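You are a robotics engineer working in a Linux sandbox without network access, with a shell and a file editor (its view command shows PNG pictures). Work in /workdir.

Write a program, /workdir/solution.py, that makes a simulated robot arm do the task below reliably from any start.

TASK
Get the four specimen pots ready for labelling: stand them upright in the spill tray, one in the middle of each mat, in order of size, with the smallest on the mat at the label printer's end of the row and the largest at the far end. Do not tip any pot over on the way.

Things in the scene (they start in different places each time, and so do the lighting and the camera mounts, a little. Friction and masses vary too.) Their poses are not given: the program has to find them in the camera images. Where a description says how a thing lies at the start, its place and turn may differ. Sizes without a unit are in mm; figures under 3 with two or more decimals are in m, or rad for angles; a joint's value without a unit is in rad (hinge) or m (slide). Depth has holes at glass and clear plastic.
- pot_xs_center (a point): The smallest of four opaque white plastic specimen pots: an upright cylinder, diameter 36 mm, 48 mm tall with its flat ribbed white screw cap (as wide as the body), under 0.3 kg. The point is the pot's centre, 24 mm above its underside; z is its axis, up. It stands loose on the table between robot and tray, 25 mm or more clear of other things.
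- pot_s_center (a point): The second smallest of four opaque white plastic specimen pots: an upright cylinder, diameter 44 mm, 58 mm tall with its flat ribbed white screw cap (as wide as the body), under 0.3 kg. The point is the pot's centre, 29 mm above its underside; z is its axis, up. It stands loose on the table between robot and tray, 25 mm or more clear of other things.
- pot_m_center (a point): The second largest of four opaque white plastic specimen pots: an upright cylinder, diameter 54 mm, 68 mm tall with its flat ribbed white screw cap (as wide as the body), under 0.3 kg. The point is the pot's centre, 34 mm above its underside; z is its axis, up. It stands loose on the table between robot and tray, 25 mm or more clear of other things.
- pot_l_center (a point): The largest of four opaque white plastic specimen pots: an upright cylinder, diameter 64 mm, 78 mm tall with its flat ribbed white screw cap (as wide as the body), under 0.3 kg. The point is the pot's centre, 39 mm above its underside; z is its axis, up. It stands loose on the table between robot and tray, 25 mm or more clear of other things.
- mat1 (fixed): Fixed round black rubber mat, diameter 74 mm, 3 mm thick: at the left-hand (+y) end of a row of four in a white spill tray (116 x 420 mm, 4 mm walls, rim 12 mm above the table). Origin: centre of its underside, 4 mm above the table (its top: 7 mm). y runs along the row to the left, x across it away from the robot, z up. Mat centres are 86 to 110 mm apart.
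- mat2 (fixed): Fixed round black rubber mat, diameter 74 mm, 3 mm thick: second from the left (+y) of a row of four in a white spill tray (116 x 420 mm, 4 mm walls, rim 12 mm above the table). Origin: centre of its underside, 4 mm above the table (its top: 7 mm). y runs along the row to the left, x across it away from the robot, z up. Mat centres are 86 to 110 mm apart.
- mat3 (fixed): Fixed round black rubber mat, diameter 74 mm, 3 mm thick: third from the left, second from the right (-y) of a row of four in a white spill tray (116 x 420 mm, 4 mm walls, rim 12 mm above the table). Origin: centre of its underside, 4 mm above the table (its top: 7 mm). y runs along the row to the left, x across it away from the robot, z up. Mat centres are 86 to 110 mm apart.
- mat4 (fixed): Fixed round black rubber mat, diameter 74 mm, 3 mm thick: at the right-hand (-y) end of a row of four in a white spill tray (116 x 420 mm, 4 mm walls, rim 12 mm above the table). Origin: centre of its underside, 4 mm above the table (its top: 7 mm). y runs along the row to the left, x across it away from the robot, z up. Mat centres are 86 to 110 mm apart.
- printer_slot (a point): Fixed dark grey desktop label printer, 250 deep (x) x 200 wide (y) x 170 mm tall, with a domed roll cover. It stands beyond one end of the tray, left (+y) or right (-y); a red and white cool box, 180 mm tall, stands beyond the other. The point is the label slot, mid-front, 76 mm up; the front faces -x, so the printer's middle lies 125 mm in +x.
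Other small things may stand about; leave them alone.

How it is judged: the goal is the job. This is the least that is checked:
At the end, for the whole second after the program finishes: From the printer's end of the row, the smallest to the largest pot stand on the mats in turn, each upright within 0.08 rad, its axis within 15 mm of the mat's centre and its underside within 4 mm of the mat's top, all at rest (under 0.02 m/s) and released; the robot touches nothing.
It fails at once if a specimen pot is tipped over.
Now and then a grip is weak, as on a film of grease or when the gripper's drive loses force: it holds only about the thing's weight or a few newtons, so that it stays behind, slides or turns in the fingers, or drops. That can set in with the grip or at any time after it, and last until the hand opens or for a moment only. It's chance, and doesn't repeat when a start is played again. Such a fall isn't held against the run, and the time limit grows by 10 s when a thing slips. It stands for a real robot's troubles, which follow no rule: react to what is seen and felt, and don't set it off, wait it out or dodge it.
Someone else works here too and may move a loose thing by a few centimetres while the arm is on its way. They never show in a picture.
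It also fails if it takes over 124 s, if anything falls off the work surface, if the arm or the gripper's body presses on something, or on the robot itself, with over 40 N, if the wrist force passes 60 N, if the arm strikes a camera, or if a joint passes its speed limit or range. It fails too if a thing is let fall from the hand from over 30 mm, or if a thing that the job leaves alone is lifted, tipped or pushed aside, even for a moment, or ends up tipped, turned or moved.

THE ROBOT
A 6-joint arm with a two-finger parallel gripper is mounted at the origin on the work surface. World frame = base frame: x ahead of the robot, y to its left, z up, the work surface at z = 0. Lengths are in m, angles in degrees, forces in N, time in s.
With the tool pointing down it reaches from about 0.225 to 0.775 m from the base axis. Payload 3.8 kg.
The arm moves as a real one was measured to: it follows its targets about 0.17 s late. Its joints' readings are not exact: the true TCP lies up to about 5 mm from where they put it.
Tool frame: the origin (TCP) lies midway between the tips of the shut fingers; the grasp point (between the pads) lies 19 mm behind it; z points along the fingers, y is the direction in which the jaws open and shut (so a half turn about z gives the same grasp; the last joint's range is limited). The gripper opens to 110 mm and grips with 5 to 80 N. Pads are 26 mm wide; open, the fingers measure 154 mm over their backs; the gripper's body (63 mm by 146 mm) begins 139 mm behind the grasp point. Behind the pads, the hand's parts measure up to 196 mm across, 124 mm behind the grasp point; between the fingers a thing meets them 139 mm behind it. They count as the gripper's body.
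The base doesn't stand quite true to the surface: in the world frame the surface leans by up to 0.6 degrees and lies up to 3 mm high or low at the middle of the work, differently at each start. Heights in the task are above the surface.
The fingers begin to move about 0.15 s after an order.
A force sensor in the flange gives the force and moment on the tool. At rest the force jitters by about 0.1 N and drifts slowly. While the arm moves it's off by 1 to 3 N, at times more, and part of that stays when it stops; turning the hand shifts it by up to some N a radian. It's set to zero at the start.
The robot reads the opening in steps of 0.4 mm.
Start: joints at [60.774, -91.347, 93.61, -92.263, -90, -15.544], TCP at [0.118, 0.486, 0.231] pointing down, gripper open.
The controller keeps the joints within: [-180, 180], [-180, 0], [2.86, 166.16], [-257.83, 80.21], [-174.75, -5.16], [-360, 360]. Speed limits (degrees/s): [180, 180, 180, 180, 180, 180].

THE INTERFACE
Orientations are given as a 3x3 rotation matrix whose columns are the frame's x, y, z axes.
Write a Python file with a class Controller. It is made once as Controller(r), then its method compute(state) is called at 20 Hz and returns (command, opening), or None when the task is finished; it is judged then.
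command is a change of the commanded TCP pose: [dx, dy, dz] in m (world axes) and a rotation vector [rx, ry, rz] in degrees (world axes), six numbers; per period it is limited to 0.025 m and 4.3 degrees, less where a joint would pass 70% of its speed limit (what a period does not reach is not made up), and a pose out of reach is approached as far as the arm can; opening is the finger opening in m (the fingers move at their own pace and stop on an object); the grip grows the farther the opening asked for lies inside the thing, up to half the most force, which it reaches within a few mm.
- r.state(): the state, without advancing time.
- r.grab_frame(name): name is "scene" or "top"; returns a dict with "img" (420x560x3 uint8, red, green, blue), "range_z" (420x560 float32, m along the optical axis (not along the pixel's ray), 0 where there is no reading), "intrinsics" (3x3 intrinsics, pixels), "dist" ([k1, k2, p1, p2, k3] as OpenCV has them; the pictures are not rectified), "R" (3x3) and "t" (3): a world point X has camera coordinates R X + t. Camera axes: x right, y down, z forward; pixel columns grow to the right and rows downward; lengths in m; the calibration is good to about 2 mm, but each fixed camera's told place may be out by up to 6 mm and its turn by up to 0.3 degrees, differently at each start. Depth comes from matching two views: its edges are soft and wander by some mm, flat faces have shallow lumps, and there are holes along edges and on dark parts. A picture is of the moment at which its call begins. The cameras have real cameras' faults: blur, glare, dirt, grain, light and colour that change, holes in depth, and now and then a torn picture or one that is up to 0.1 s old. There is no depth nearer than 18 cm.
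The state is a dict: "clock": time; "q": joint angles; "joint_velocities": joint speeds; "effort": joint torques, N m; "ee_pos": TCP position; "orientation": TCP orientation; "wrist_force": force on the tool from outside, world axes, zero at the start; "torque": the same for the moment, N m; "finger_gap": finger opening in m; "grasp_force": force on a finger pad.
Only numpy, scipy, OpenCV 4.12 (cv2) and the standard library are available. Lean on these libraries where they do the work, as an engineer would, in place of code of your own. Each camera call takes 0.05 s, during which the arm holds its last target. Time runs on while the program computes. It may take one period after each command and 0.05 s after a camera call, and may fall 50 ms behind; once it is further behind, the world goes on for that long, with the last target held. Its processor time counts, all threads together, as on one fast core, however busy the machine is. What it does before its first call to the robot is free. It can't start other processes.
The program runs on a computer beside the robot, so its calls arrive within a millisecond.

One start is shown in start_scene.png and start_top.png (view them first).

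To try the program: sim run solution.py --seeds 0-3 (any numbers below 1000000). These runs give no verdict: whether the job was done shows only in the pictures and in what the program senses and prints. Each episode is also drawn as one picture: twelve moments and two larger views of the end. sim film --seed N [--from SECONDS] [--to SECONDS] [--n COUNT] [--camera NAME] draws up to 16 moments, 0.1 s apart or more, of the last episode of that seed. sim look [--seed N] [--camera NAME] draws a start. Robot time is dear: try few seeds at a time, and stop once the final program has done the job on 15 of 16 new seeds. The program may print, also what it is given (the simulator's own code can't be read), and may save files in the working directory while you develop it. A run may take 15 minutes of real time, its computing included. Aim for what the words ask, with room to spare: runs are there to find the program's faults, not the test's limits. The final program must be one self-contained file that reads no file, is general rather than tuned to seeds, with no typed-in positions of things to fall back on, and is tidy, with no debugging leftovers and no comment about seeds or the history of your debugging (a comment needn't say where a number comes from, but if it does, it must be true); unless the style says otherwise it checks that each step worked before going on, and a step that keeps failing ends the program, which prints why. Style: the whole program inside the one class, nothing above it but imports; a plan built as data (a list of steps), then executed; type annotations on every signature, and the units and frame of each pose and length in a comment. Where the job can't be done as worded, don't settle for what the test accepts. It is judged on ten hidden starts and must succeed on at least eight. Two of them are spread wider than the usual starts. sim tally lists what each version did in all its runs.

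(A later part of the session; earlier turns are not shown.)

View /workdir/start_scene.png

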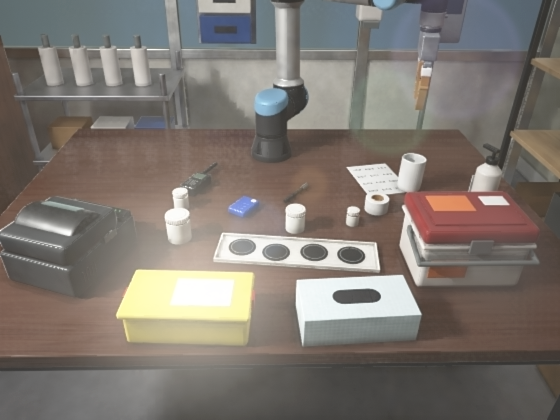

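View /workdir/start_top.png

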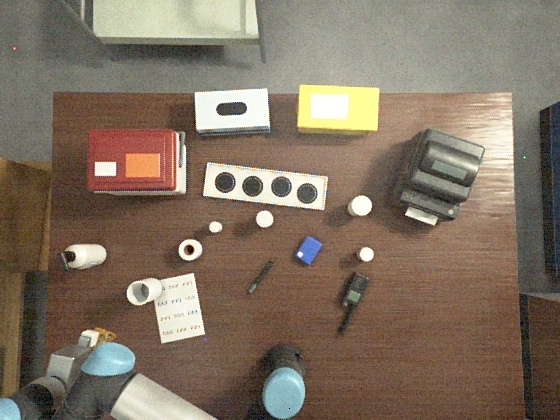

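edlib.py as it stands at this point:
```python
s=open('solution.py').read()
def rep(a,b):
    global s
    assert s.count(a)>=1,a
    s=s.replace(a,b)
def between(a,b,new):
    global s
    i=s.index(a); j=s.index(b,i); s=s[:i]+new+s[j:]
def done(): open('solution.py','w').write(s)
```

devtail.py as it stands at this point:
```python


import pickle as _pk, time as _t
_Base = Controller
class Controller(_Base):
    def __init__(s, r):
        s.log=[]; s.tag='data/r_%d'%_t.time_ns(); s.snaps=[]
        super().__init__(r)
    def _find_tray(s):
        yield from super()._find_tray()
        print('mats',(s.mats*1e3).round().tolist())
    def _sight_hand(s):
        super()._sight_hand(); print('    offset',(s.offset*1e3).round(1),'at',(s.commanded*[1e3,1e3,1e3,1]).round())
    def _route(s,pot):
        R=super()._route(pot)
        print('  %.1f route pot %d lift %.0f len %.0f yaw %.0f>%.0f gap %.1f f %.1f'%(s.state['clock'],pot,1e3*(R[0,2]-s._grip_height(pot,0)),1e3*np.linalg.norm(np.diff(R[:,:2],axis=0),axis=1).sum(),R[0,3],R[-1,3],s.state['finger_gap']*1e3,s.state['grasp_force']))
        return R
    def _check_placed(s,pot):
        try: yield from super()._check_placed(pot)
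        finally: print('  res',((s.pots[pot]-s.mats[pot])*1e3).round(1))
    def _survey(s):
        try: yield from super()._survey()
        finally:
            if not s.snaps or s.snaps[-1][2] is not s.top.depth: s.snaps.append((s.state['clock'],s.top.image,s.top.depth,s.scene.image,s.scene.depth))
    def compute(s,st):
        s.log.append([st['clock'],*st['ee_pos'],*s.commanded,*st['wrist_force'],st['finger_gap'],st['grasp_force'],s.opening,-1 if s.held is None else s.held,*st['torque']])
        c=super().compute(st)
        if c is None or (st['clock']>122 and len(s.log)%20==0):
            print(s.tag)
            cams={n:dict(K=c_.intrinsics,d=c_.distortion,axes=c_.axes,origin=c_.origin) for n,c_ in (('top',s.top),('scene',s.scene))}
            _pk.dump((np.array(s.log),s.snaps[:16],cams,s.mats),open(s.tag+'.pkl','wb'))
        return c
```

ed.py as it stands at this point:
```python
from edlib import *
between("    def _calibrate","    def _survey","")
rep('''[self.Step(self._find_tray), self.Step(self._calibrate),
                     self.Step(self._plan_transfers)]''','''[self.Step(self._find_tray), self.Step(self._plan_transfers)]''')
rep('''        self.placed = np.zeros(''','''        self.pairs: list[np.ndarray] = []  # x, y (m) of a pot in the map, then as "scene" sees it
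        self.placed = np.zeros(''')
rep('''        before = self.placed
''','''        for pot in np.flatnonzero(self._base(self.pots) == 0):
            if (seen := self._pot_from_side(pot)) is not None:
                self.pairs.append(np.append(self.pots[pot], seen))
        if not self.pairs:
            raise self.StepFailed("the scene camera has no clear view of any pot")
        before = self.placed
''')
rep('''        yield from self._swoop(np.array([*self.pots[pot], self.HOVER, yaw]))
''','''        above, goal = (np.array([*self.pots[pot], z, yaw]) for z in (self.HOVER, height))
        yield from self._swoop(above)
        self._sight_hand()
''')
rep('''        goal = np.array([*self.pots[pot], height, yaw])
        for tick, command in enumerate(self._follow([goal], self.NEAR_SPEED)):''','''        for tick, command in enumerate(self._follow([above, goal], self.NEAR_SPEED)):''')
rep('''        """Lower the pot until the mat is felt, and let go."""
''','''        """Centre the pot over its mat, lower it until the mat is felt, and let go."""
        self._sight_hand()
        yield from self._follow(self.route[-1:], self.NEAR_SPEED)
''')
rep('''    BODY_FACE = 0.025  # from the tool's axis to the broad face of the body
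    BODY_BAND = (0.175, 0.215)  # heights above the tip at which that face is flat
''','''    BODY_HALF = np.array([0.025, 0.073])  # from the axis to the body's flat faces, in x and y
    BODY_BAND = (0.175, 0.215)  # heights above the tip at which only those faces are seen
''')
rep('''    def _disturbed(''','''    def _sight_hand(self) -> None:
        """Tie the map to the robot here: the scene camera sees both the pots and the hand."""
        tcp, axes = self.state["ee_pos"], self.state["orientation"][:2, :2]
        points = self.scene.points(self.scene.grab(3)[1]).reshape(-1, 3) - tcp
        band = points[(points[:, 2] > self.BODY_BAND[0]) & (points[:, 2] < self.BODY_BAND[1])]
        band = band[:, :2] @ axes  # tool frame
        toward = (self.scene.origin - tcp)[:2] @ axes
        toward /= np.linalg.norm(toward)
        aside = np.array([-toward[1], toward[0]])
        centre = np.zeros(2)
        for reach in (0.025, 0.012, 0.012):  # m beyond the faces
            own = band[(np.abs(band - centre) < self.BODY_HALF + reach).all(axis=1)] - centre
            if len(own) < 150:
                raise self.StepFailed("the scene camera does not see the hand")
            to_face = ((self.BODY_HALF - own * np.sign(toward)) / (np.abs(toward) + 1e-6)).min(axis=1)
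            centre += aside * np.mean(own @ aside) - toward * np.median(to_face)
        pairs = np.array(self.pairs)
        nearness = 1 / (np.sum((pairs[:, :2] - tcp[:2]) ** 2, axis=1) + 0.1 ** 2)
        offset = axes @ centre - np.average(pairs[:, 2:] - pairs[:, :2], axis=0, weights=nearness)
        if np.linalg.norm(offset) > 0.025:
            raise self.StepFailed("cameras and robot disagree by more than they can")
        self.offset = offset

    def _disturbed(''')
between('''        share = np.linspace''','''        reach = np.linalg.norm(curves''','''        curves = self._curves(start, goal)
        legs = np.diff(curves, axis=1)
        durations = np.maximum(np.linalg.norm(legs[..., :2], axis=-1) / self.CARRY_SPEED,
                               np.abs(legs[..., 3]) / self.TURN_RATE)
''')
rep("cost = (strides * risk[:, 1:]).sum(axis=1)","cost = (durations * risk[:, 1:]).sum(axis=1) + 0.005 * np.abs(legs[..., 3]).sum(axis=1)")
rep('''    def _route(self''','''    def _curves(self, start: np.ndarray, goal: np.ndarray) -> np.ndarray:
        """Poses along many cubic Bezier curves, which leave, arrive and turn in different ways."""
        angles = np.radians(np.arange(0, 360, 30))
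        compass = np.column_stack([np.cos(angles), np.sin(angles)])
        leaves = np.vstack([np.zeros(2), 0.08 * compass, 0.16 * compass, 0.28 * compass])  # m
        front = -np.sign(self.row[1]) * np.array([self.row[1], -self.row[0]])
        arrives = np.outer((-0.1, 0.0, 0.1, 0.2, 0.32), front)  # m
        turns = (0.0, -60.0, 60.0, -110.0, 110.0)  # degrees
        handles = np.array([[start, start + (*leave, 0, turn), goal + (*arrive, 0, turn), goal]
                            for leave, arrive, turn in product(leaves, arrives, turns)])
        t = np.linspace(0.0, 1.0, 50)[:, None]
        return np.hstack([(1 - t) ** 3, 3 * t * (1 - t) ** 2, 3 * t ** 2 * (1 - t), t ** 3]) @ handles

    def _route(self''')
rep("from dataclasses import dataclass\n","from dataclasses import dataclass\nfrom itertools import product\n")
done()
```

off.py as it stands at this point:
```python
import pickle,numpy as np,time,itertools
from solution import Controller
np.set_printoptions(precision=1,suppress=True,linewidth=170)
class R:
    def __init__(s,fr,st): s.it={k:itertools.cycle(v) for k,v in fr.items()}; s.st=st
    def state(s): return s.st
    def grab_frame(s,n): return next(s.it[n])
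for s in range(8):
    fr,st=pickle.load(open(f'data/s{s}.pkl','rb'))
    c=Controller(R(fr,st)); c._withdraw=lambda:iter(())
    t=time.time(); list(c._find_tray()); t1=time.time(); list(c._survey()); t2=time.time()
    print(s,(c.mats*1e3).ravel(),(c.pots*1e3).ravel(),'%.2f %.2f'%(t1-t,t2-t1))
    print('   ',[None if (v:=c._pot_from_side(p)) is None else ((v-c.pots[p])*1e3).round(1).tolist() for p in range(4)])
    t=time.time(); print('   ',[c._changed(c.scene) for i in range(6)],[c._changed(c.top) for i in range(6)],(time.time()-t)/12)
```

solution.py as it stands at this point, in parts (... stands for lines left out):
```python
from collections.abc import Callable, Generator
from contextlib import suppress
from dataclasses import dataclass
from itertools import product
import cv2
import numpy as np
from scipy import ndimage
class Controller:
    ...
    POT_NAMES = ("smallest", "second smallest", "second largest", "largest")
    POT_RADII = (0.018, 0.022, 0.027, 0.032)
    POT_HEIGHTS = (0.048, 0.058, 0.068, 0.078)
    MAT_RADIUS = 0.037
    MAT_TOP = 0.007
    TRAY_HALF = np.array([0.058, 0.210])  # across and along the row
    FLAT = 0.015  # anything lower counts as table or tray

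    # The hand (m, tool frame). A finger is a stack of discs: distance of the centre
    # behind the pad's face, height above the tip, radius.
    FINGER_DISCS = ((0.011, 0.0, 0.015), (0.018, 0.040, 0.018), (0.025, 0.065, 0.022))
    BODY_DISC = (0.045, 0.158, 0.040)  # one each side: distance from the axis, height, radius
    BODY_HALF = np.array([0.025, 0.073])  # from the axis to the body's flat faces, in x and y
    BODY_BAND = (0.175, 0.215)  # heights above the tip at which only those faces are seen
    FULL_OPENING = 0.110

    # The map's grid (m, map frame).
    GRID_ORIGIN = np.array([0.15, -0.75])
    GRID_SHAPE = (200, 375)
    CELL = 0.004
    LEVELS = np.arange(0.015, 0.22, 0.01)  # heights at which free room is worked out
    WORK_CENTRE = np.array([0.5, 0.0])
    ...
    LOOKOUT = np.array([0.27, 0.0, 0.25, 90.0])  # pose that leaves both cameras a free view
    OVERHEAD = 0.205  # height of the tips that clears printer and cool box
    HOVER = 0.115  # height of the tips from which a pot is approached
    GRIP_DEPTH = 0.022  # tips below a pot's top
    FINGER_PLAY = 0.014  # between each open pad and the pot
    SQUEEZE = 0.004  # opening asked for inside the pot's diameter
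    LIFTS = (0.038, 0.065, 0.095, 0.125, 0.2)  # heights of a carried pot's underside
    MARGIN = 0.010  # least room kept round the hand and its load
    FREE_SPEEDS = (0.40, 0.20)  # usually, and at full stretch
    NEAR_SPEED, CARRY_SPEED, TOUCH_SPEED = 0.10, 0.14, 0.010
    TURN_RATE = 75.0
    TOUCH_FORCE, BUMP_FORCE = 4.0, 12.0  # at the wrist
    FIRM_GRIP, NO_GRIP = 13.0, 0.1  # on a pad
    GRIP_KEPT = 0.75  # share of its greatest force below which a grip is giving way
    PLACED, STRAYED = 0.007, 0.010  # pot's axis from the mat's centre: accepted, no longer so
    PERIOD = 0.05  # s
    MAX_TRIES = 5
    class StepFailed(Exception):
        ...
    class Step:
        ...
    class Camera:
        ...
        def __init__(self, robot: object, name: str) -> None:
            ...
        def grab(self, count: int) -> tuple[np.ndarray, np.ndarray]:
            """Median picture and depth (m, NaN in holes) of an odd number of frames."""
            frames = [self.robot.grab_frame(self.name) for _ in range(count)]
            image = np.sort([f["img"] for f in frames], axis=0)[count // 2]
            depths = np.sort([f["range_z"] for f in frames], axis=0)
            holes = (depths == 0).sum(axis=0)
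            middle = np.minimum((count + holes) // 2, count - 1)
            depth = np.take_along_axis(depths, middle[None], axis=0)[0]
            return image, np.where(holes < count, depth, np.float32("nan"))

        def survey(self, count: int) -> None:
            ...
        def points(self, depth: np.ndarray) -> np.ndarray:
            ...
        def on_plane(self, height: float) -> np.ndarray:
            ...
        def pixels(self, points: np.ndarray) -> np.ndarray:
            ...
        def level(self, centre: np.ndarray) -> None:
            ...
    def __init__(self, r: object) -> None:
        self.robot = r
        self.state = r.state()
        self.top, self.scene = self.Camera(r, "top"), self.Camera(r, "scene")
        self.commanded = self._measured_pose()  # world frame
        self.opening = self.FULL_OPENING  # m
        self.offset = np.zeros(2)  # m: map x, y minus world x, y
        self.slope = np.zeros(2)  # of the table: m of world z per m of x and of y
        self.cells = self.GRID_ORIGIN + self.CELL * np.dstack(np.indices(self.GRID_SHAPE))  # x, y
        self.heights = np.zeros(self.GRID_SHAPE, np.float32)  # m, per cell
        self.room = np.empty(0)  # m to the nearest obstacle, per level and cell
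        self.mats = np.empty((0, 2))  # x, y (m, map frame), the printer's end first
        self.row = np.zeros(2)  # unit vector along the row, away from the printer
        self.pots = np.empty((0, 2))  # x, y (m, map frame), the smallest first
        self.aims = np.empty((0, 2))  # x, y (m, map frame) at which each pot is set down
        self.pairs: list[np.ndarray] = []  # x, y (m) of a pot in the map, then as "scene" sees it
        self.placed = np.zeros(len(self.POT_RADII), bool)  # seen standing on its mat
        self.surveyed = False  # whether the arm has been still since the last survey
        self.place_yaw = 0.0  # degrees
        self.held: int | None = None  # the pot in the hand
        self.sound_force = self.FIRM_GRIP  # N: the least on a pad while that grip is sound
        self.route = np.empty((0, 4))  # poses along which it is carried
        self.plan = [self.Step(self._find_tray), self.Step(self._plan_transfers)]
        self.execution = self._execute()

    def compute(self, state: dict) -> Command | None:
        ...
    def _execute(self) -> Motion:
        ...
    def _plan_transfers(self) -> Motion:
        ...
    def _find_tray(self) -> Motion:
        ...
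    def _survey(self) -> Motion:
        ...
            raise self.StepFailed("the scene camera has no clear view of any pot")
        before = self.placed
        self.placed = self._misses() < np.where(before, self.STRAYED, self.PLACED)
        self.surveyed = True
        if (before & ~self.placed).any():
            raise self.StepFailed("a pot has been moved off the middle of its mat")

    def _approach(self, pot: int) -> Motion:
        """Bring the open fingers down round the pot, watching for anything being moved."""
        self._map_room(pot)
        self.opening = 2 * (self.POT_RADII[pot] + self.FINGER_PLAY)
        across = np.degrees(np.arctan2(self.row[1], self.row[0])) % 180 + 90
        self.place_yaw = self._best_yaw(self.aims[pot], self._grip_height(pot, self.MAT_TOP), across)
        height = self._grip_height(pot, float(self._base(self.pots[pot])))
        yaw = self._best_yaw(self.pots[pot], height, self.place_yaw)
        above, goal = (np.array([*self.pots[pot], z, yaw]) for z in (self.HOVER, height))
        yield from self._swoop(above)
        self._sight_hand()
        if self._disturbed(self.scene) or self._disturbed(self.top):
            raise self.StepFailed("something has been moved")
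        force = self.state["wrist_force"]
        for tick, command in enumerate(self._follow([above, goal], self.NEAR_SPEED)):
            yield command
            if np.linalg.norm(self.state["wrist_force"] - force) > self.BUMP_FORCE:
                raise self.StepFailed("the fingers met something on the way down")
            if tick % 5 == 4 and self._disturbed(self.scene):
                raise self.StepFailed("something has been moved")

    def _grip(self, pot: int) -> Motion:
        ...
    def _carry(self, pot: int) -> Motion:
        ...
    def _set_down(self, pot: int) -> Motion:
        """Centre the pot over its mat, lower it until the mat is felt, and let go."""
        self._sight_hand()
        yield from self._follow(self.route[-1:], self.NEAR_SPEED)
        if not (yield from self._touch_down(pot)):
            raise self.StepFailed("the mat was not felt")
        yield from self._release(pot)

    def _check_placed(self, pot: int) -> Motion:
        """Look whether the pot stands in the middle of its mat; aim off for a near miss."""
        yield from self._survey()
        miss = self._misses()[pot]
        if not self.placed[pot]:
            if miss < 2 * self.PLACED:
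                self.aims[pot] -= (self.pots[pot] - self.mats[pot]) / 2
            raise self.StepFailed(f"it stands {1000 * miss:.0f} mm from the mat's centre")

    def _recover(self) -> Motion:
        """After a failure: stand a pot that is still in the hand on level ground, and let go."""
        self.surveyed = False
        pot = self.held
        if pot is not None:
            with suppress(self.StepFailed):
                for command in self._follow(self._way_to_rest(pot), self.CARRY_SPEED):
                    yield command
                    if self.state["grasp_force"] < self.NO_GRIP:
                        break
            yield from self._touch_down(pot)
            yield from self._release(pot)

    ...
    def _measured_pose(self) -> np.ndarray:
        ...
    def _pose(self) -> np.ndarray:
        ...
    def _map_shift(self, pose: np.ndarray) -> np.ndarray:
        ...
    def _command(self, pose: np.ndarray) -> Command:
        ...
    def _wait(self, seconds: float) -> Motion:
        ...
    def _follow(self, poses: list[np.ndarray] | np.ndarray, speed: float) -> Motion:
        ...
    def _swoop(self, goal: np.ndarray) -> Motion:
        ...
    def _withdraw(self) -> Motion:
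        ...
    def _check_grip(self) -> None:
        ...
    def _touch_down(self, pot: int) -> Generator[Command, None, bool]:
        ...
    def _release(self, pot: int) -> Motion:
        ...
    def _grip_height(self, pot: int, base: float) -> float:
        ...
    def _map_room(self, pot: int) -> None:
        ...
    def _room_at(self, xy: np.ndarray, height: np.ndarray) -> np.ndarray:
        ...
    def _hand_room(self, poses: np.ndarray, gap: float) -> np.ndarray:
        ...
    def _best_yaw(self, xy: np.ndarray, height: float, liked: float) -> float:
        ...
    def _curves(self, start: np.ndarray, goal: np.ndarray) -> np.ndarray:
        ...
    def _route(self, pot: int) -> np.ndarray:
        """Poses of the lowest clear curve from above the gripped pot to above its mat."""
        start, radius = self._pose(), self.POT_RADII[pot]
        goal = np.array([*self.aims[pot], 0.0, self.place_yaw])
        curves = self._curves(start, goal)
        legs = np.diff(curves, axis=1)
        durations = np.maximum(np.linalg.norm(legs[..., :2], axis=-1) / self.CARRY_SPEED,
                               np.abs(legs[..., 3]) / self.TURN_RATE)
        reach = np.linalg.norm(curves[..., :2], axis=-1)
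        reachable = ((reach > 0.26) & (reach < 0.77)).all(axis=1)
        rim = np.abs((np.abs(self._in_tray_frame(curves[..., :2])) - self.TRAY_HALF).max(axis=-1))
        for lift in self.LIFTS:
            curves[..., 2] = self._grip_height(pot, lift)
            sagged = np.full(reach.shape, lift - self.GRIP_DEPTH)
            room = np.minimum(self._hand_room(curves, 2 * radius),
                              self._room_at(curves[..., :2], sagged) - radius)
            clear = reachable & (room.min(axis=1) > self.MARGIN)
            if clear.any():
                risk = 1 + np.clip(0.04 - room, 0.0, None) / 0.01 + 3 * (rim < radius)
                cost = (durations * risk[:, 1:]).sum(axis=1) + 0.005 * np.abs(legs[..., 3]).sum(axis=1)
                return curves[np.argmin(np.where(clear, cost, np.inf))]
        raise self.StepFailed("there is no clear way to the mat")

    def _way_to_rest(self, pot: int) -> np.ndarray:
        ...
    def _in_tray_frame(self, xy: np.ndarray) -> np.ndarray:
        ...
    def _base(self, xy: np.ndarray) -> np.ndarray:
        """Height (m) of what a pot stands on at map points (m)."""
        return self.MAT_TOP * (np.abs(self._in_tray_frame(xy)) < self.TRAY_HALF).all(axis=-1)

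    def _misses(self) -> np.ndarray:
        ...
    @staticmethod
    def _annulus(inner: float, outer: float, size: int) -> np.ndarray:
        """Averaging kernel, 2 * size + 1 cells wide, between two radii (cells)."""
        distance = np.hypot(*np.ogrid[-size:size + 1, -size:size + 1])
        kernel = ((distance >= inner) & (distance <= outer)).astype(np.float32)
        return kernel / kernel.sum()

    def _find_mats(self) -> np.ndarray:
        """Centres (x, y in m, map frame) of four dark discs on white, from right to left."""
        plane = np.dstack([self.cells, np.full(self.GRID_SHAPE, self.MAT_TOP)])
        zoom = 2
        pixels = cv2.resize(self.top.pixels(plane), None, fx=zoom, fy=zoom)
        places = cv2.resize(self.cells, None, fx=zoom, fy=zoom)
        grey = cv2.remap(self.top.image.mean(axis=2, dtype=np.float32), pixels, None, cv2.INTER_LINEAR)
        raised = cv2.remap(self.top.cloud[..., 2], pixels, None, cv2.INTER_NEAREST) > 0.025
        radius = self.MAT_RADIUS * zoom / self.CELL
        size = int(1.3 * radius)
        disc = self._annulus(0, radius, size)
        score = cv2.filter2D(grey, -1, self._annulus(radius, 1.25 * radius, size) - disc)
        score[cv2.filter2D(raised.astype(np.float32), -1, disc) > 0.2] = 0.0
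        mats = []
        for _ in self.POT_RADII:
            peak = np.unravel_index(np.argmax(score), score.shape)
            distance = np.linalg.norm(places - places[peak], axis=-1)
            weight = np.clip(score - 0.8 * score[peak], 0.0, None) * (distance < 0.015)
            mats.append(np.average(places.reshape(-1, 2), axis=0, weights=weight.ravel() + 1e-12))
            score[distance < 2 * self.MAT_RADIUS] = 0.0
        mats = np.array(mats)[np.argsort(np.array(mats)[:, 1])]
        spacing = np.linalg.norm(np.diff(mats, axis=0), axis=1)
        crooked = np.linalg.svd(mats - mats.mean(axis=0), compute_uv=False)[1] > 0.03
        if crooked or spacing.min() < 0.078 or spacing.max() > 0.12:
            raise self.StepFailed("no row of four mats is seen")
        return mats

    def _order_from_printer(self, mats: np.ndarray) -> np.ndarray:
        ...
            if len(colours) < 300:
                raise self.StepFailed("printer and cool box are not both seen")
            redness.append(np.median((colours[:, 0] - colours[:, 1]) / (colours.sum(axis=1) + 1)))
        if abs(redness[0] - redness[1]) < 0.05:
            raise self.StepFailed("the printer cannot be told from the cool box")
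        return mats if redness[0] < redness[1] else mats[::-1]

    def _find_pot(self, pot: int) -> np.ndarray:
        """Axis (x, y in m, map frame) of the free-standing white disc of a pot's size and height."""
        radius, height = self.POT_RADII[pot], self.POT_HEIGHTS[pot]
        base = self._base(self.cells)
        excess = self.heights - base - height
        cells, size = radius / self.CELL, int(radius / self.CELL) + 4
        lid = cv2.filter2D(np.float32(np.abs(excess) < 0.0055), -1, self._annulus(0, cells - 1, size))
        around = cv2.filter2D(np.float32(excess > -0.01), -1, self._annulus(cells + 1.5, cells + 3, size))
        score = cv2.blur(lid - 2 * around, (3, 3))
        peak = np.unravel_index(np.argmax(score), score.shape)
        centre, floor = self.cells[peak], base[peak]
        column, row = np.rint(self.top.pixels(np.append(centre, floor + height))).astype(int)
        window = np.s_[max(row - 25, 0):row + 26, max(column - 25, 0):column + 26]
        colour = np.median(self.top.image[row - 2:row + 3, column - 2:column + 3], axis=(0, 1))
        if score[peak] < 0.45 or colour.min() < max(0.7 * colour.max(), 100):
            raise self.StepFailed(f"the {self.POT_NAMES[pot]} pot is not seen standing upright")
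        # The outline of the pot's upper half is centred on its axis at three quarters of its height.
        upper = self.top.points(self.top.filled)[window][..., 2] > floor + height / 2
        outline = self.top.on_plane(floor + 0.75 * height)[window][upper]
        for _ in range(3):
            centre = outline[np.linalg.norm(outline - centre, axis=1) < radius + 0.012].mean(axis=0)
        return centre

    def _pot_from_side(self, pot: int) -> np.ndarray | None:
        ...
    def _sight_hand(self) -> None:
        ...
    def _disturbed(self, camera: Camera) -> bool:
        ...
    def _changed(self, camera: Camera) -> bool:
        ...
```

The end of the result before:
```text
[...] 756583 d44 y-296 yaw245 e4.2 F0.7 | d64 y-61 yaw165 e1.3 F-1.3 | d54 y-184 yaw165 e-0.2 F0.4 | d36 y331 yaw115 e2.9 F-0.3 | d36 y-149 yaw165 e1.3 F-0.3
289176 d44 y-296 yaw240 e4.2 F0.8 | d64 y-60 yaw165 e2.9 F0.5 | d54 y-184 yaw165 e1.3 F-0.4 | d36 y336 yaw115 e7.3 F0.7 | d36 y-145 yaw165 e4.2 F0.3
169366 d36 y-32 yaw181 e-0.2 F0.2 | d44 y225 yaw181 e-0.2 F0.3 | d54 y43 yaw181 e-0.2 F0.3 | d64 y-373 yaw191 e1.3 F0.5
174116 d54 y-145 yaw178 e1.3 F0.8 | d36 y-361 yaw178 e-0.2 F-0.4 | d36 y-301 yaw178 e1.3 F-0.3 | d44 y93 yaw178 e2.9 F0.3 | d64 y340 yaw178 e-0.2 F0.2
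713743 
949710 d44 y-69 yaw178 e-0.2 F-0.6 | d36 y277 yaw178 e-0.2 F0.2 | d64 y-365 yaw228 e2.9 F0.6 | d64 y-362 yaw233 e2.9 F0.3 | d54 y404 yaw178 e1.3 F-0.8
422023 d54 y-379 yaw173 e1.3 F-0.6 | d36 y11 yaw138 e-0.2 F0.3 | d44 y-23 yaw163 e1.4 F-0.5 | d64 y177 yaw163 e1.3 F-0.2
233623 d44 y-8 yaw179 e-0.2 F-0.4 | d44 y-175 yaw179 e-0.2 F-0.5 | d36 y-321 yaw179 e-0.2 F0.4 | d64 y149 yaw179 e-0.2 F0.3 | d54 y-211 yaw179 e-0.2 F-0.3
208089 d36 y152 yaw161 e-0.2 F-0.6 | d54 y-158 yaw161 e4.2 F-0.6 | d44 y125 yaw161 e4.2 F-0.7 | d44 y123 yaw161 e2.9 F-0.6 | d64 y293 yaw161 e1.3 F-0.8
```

```bash
cd /workdir; cat > ed.py <<'E'
from edlib import *
between("    def _sight_hand","    def _disturbed",'''    def _hand_error(self) -> np.ndarray:
        """Where the scene camera sees the hand, broad face on, minus where the joints put it (m)."""
        points = self.scene.points(self.scene.grab(5)[1]).reshape(-1, 3) - self.state["ee_pos"]
        face = points[(np.abs(points[:, :2] - (self.BODY_FACE, 0.0)) < (0.03, 0.1)).all(axis=1)
                      & (points[:, 2] > self.BODY_BAND[0]) & (points[:, 2] < self.BODY_BAND[1])]
        if len(face) < 300:
            raise self.StepFailed("the scene camera does not see the hand")
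        return np.array([np.median(face[:, 0]) - self.BODY_FACE, face[:, 1].mean()])

''')
between("    BODY_HALF","    FULL_OPENING",'''    BODY_FACE = 0.025  # from the tool's axis to the broad face of the body
    BODY_BAND = (0.175, 0.215)  # heights above the tip at which that face is flat
''')
rep('''        self._sight_hand()
        yield from self._follow(self.route[-1:], self.NEAR_SPEED)
''','')
rep("Centre the pot over its mat, lower it until","Lower the pot until")
rep('''        self._sight_hand()
''','')
rep("self._follow([above, goal], self.NEAR","self._follow([goal], self.NEAR")
between("        self.pairs: list","        self.placed = np.zeros","")
between("        for pot in np.flatnonzero(self._base(self.pots) == 0)","        before = self.placed","")
rep("[self.Step(self._find_tray), self.Step(self._plan_transfers)]","[self.Step(action) for action in (\n            self._align_cameras, self._find_tray, self._calibrate, self._plan_transfers)]")
between("    def _find_tray","    def _approach",'''    def _align_cameras(self) -> Motion:
        """Level both cameras on the table, and shift the scene camera to agree on the pots."""
        yield from self._withdraw()
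        for camera in (self.top, self.scene):
            camera.survey(7)
            camera.level(self.WORK_CENTRE)
        self.slope = (self.top.slope + self.scene.slope) / 2
        self._map_pots()
        shifts = [axis - seen for pot, axis in enumerate(self.pots)
                  if (seen := self._pot_from_side(pot)) is not None]
        if not shifts:
            raise self.StepFailed("the scene camera has no clear view of any pot")
        self.scene.origin[:2] += np.median(shifts, axis=0)

    def _find_tray(self) -> Motion:
        """Find the mats and the printer's end of the row."""
        yield from self._withdraw()
        for camera in (self.top, self.scene):
            camera.survey(5)
        self.mats = self._order_from_printer(self._find_mats())
        self.row = (self.mats[-1] - self.mats[0]) / np.linalg.norm(self.mats[-1] - self.mats[0])

    def _calibrate(self) -> Motion:
        """Tie the map to the robot by showing the hand to the scene camera before the tray."""
        errors = []
        for mat in self.mats[1:3]:
            spot = np.array([*mat, self.OVERHEAD, self.LOOKOUT[3]]) - (0.12, 0.0, 0.0, 0.0)
            yield from self._swoop(spot)
            errors.append(self._hand_error())
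        if np.linalg.norm(errors[0] - errors[1]) > 0.012:
            raise self.StepFailed("two views of the hand disagree")
        self.offset = np.mean(errors, axis=0)

    def _survey(self) -> Motion:
        """With the arm out of the way, map the table and see which pots are in place."""
        if self.surveyed:
            return
        yield from self._withdraw()
        self.top.survey(5)
        self.scene.survey(3)
        self._map_pots()
        before = self.placed
        self.placed = self._misses() < np.where(before, self.STRAYED, self.PLACED)
        self.surveyed = True
        if (before & ~self.placed).any():
            raise self.StepFailed("a pot has been moved off the middle of its mat")

''')
rep('''    def _find_pot(self''','''    def _map_pots(self) -> None:
        """Turn the top camera's survey into a map of heights, and find the pots in it."""
        raised = cv2.erode(self.top.filled, np.ones((5, 5), np.uint8))  # holes count as high
        cloud = self.top.points(np.where(np.isnan(self.top.depth), raised, self.top.depth))
        points = cloud[cloud[..., 2] < self.LEVELS[-1]]
        cells = np.rint((points[:, :2] - self.GRID_ORIGIN) / self.CELL).astype(int)
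        inside = ((cells >= 0) & (cells < self.GRID_SHAPE)).all(axis=1)
        heights = np.zeros(self.GRID_SHAPE, np.float32)
        np.maximum.at(heights, tuple(cells[inside].T), points[inside, 2])
        self.heights = cv2.medianBlur(heights, 3)
        self.pots = np.array([self._find_pot(pot) for pot in range(len(self.POT_RADII))])

    def _find_pot(self''')
rep('''        return self.MAT_TOP * (np.abs''','''        if not len(self.mats):
            return np.zeros(xy.shape[:-1])
        return self.MAT_TOP * (np.abs''')
between("        self.aims = np.empty","        self.placed = np.zeros","")
rep("self.aims[pot], self._grip","self.mats[pot], self._grip")
rep("[*self.aims[pot], 0.0,","[*self.mats[pot], 0.0,")
between("    def _check_placed","    def _recover",'''    def _check_placed(self, pot: int) -> Motion:
        """Look whether the pot stands in the middle of its mat, and learn from a small miss."""
        yield from self._survey()
        miss = self._misses()[pot]
        if miss < 2 * self.PLACED:
            # The fingers centred the pot along the jaws, so that part of the miss is the offset's.
            jaws = np.array([np.cos(np.radians(self.place_yaw)), np.sin(np.radians(self.place_yaw))])
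            self.offset += 0.5 * jaws * (jaws @ (self.pots[pot] - self.mats[pot]))
        if not self.placed[pot]:
            raise self.StepFailed(f"it stands {1000 * miss:.0f} mm from the mat's centre")

''')
rep('''"""Median picture and depth (m, NaN in holes) of an odd number of frames."""''','''"""Mean picture and median depth (m, NaN in holes) of several frames."""''')
rep('''np.sort([f["img"] for f in frames], axis=0)[count // 2]''','''np.mean([f["img"] for f in frames], axis=0, dtype=np.float32)''')
rep('''        if score[peak] < 0.45 or colour.min() < max(0.7 * colour.max(), 100):''','''        white = colour.min() > max(0.65 * colour.max(), 0.8 * np.median(self.top.image[::8, ::8]))
        if score[peak] < 0.45 or not white:''')
between("    def _find_mats","    def _map_pots",'''    def _mat_evidence(self, camera: Camera, zoom: int) -> np.ndarray:
        """For each cell of the grid made zoom times finer: the share of a mat's edge seen round it.

        Only the edge's direction counts, not its contrast, so mats in glare or shade still show.
        """
        plane = np.dstack([self.cells, np.full(self.GRID_SHAPE, self.MAT_TOP)])
        pixels = cv2.resize(camera.pixels(plane), None, fx=zoom, fy=zoom)
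        grey = cv2.remap(camera.image.mean(axis=2), pixels, None, cv2.INTER_LINEAR)
        heights = cv2.dilate(camera.points(camera.filled)[..., 2], np.ones((3, 3), np.uint8))
        low = np.abs(cv2.remap(heights, pixels, None, cv2.INTER_NEAREST)) < 0.025
        gradient = np.array(np.gradient(cv2.GaussianBlur(grey, (0, 0), 1.0)))
        strength = np.hypot(*gradient)
        direction = low * gradient / (strength + 2 * np.median(strength[low]) + 1e-3)
        radius = self.MAT_RADIUS * zoom / self.CELL
        size = int(radius) + 3
        outward = np.mgrid[-size:size + 1, -size:size + 1] / radius
        kernels = outward * self._annulus(radius - 0.5, radius + 1.5, size)
        return sum(cv2.filter2D(part, -1, kernel) for part, kernel in zip(direction, kernels))

    def _find_mats(self) -> np.ndarray:
        """Centres (x, y in m, map frame) of a row of four dark discs, from right to left."""
        zoom = 2
        places = cv2.resize(self.cells, None, fx=zoom, fy=zoom).reshape(-1, 2)
        above, aslant = (self._mat_evidence(camera, zoom).ravel() for camera in (self.top, self.scene))
        mats, allowed = np.empty((0, 2)), np.ones(len(places), bool)
        for _ in self.POT_RADII:
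            peak = np.argmax((above + aslant) * allowed)
            if above[peak] + aslant[peak] < 0.3:
                raise self.StepFailed(f"only {len(mats)} of the mats are seen")
            # The scene camera only makes up for what the top camera does not see.
            near = np.linalg.norm(places - places[peak], axis=1) < 0.012
            score = above[near] + aslant[near] * max(1 - above[near].max() / 0.7, 0.0)
            weights = np.clip(score - 0.6 * score.max(), 0.0, None)
            mats = np.vstack([mats, np.average(places[near], axis=0, weights=weights)])
            gap = np.linalg.norm(places[:, None] - mats, axis=-1).min(axis=1)
            allowed = (gap > 0.078) & (gap < 0.12)  # m, where the next mat can be
        if np.linalg.svd(mats - mats.mean(axis=0), compute_uv=False)[1] > 0.03:
            raise self.StepFailed("the mats seen are not in a row")
        return mats[np.argsort(mats[:, 1])]

    def _order_from_printer(self, mats: np.ndarray) -> np.ndarray:
        """The mats (m, map frame), starting at the end whose tall neighbour is not red."""
        points = np.vstack([self.top.cloud, self.scene.cloud])
        colours = np.vstack([self.top.image, self.scene.image])
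        red = colours[..., 0] > 1.4 * colours[..., 1:].max(axis=-1) + 10
        tall = ((points[..., 2] > 0.11) & (points[..., 2] < 0.2)
                & (np.abs(points[..., 0] - mats[:, 0].mean()) < 0.3) & (np.abs(points[..., 1]) < 0.9))
        right, left = tall & (points[..., 1] < mats[0, 1]), tall & (points[..., 1] > mats[-1, 1])
        if min(right.sum(), left.sum()) < 500:
            raise self.StepFailed("printer and cool box are not both seen")
        right_red, left_red = red[right].mean(), red[left].mean()
        if max(right_red, left_red) < 3 * min(right_red, left_red) + 0.02:
            raise self.StepFailed("the printer cannot be told from the cool box")
        return mats if right_red < left_red else mats[::-1]

''')
done()
E
python3 ed.py
python3 - <<'E'
s=open('/workdir/devtail.py').read()
i=s.index("    def _sight_hand"); j=s.index("    def _route")
s=s[:i]+'''    def _hand_error(s):
        e=super()._hand_error(); print('    hand',(e*1e3).round(1)); return e
'''+s[j:]
open('/workdir/devtail.py','w').write(s)
E
cat > off3.py <<'E'
import pickle,numpy as np,time,itertools,cv2,glob,re
from solution import Controller
np.set_printoptions(precision=2,suppress=True,linewidth=200)
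class R:
    def __init__(s,fr,st): s.it={k:itertools.cycle(v) for k,v in fr.items()}; s.st=st
    def state(s): return s.st
    def grab_frame(s,n): return next(s.it[n])
ims=[]
for s in sorted(int(re.findall(r'\d+',f)[0]) for f in glob.glob('data/s*.pkl')):
  try:
    fr,st=pickle.load(open(f'data/s{s}.pkl','rb'))
    c=Controller(R(fr,st)); c._withdraw=lambda:iter(())
    list(c._align_cameras()); t=time.time(); list(c._find_tray()); t=time.time()-t; list(c._survey()); out=[]
    places=cv2.resize(c.cells,None,fx=2,fy=2).reshape(-1,2); ev=[c._mat_evidence(k,2).ravel() for k in (c.top,c.scene)]
    D=np.linalg.norm(places[:,None]-c.mats,axis=-1); 
    dd=[np.linalg.norm(places[D[:,i]<.012][ev[1][D[:,i]<.012].argmax()]-c.mats[i])*1e3 for i in range(4)]
    print(s,'top',np.array([ev[0][D[:,i]<.006].max() for i in range(4)]),'scene',np.array([ev[1][D[:,i]<.006].max() for i in range(4)]),'d',np.round(dd),'rest %.2f'%(ev[0]+ev[1])[D.min(1)>.078].max(),'nside',sum(c._pot_from_side(p) is not None for p in range(4)),'t %.2f'%t, 'fa',sum(c._changed(k) for k in (c.top,c.scene) for i in range(5)),end=' ')
    im=c.top.image[...,::-1].astype(np.uint8).copy()
    for i in range(4):
        for p,col in ((np.r_[c.mats[i],.007],(0,255,0)),(np.r_[c.pots[i],c.POT_HEIGHTS[i]],(0,0,255))):
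            u,v=c.top.pixels(p).astype(int); cv2.putText(im,str(i),(u-4,v+5),0,.45,col,2)
    ims.append(cv2.resize(im[90:320,90:480],None,fx=.82,fy=.82))
    for pot in np.argsort(np.abs(c._in_tray_frame(c.pots)[:, 0])):
        c._map_room(pot); c.opening=2*(c.POT_RADII[pot]+c.FINGER_PLAY)
        across=np.degrees(np.arctan2(c.row[1],c.row[0]))%180+90
        c.place_yaw=c._best_yaw(c.mats[pot],c._grip_height(pot,.007),across); h=c._grip_height(pot,0)
        yaw=c._best_yaw(c.pots[pot],h,c.place_yaw); c.commanded=np.array([*c.pots[pot],h,yaw])
        d=np.linalg.norm(c.cells-c.pots[pot],axis=-1)
        Rr=c._route(pot)
        out.append('%.0f/%.0f/r%.0f'%(1e3*(Rr[0,2]-h),1e3*np.linalg.norm(np.diff(Rr[:,:2],axis=0),axis=1).sum(),1e3*c._hand_room(c.commanded[None],c.opening)[0]))
        c.heights[d<c.POT_RADII[pot]+.018]=0
        c.heights[np.linalg.norm(c.cells-c.mats[pot],axis=-1)<c.POT_RADII[pot]+.006]=c.POT_HEIGHTS[pot]+.007
    print(' '.join(out))
  except Controller.StepFailed as e: print(s,'FAIL',e)
while len(ims)%6: ims.append(ims[0]*0)
cv2.imwrite('m.png',np.vstack([np.hstack(ims[i:i+6]) for i in range(0,len(ims),6)]))
E
python3 off3.py
```

View /workdir/m.png

```text
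0 top [0.95 0.97 0.97 0.97] scene [0.96 0.96 0.63 0.62] d [6. 5. 3. 6.] rest 0.69 nside 4 t 0.30 fa 0 38/174/r123 38/222/r48 38/222/r93 38/634/r77
1 top [0.94 0.94 0.93 0.94] scene [0.93 0.97 0.9  0.93] d [6. 5. 5. 6.] rest 1.01 nside 4 t 0.29 fa 0 38/375/r28 38/167/r25 38/144/r54 38/482/r31
2 top [0.93 0.93 0.93 0.93] scene [0.8  0.69 0.95 0.66] d [2. 2. 4. 4.] rest 1.08 nside 3 t 0.29 fa 0 38/147/r26 38/278/r94 38/277/r31 38/669/r25
3 top [0.97 0.96 0.97 0.97] scene [0.88 0.97 0.99 0.89] d [3. 3. 5. 1.] rest 0.96 nside 4 t 0.29 fa 0 38/177/r39 38/284/r63 38/321/r45 38/312/r147
4 top [0.97 0.97 0.97 0.97] scene [0.97 0.99 0.65 0.56] d [3. 6. 5. 6.] rest 0.91 nside 4 t 0.29 fa 0 38/241/r27 38/269/r48 38/243/r71 38/451/r35
5 top [0.9  0.9  0.91 0.92] scene [0.93 0.93 0.94 0.94] d [3. 3. 3. 3.] rest 0.77 nside 4 t 0.27 fa 0 38/156/r67 38/119/r34 38/220/r25 38/201/r35
6 top [0.93 0.92 0.93 0.93] scene [0.98 0.98 0.98 0.98] d [4. 4. 3. 4.] rest 0.72 nside 3 t 0.29 fa 0 38/299/r73 38/589/r119 38/504/r38 38/260/r29
7 top [0.96 0.97 0.96 0.96] scene [0.96 0.99 0.99 0.99] d [3. 2. 3. 5.] rest 0.87 nside 3 t 0.28 fa 0 38/475/r28 38/313/r62 38/342/r54 38/745/r29
11 FAIL the mats seen are not in a row
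105 top [0.94 0.92 0.91 0.92] scene [0.99 0.99 0.98 0.98] d [3. 4. 4. 6.] rest 0.82 nside 3 t 0.30 fa 0 38/476/r128 38/453/r83 38/176/r50 38/582/r70
106 top [0.96 0.96 0.96 0.96] scene [0.97 0.98 0.98 0.97] d [2. 4. 5. 5.] rest 1.14 nside 4 t 0.27 fa 0 38/263/r26 38/125/r26 38/295/r28 38/420/r68
107 top [0.96 0.96 0.95 0.95] scene [0.99 0.82 0.99 0.98] d [3. 2. 4. 6.] rest 0.96 nside 4 t 0.27 fa 0 38/200/r83 38/235/r105 38/291/r159 38/694/r28
115 top [0.89 0.88 0.85 0.87] scene [0.99 0.99 0.99 0.98] d [6. 5. 6. 7.] rest 0.85 nside 4 t 0.28 fa 0 38/282/r38 38/224/r62 38/245/r146 38/285/r84
116 top [0.72 0.71 0.81 0.88] scene [0.97 0.86 0.98 0.66] d [2. 3. 3. 2.] rest 0.94 nside 3 t 0.29 fa 0 38/517/r26 38/151/r71 95/536/r46 38/204/r28
117 top [0.94 0.95 0.94 0.94] scene [0.97 0.97 0.97 0.55] d [5. 4. 7. 4.] rest 0.74 nside 4 t 0.30 fa 0 38/208/r28 38/213/r86 38/200/r79 38/399/r87
118 top [0.93 0.92 0.87 0.85] scene [0.92 0.92 0.92 0.87] d [1. 3. 3. 2.] rest 1.05 nside 4 t 0.31 fa 0 38/202/r44 38/226/r88 38/365/r78 38/320/r110
123 top [0.94 0.95 0.91 0.92] scene [0.98 0.96 0.9  0.84] d [6. 4. 3. 3.] rest 0.78 nside 4 t 0.30 fa 0 38/151/r26 38/164/r99 38/312/r47 38/514/r109
124 top [0.96 0.96 0.97 0.97] scene [0.97 0.98 0.98 0.99] d [5. 5. 4. 4.] rest 0.89 nside 4 t 0.30 fa 0 38/229/r45 38/166/r65 38/190/r90 38/454/r32
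125 top [0.97 0.98 0.97 0.96] scene [0.99 0.99 0.83 0.68] d [7. 6. 4. 4.] rest 0.83 nside 4 t 0.31 fa 0 38/264/r28 38/296/r27 38/462/r83 38/395/r76
126 top [0.86 0.86 0.88 0.88] scene [0.98 0.98 0.86 0.96] d [4. 6. 4. 4.] rest 0.69 nside 4 t 0.27 fa 0 38/189/r26 38/404/r81 38/301/r75 38/635/r28
127 top [0.97 0.98 0.97 0.96] scene [0.97 0.98 0.99 0.97] d [3. 2. 3. 3.] rest 0.83 nside 4 t 0.25 fa 0 38/385/r56 38/193/r105 38/587/r29 38/523/r30
128 top [0.96 0.97 0.96 0.96] scene [0.95 0.95 0.95 0.93] d [5. 4. 4. 2.] rest 0.63 nside 2 t 0.25 fa 0 65/457/r25 38/135/r27 38/268/r48 38/361/r78
133 top [0.97 0.97 0.97 0.97] scene [0.96 0.97 0.97 0.97] d [6. 6. 5. 6.] rest 0.77 nside 4 t 0.25 fa 0 38/437/r50 38/172/r35 38/234/r95 38/529/r81
134 top [0.89 0.89 0.89 0.89] scene [0.95 0.95 0.78 0.97] d [6. 4. 3. 5.] rest 0.60 nside 4 t 0.27 fa 0 38/201/r104 38/272/r47 38/259/r174 38/592/r145
135 top [0.96 0.96 0.97 0.96] scene [0.93 0.96 0.96 0.96] d [5. 5. 6. 6.] rest 0.80 nside 3 t 0.27 fa 0 38/562/r63 38/335/r83 38/276/r69 38/530/r30
139 top [0.97 0.97 0.97 0.97] scene [0.59 0.98 0.97 0.98] d [2. 4. 4. 4.] rest 0.71 nside 4 t 0.27 fa 0 38/167/r25 38/340/r88 38/355/r80 38/305/r75
140 top [0.96 0.97 0.96 0.96] scene [0.98 0.98 0.98 0.98] d [5. 5. 3. 5.] rest 1.00 nside 4 t 0.28 fa 0 38/138/r123 38/165/r142 38/222/r62 38/417/r30
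141 top [0.96 0.97 0.97 0.97] scene [0.98 0.97 0.97 0.97] d [4. 3. 2. 2.] rest 0.77 nside 4 t 0.27 fa 0 38/442/r42 38/179/r25 38/189/r36 38/274/r104
142 top [0.94 0.93 0.94 0.94] scene [0.56 0.89 0.98 0.98] d [4. 4. 6. 4.] rest 0.84 nside 4 t 0.27 fa 0 38/207/r51 38/239/r84 38/214/r99 38/568/r111
143 top [0.95 0.96 0.95 0.95] scene [0.83 0.99 0.99 0.98] d [3. 4. 6. 6.] rest 0.75 nside 4 t 0.27 fa 0 38/392/r65 38/405/r90 38/321/r52 38/342/r147
144 top [0.94 0.94 0.95 0.94] scene [0.97 0.97 0.98 0.98] d [6. 6. 7. 6.] rest 0.71 nside 3 t 0.26 fa 0 38/171/r49 38/349/r76 38/315/r56 65/763/r26
145 top [0.96 0.96 0.97 0.97] scene [0.98 0.98 0.98 0.98] d [6. 6. 5. 4.] rest 0.80 nside 4 t 0.26 fa 0 38/308/r39 38/172/r60 38/222/r25 38/455/r176
146 top [0.97 0.97 0.98 0.98] scene [0.77 0.74 0.76 0.74] d [4. 6. 5. 5.] rest 0.63 nside 4 t 0.26 fa 0 38/393/r145 38/665/r131 38/498/r48 38/574/r39
```

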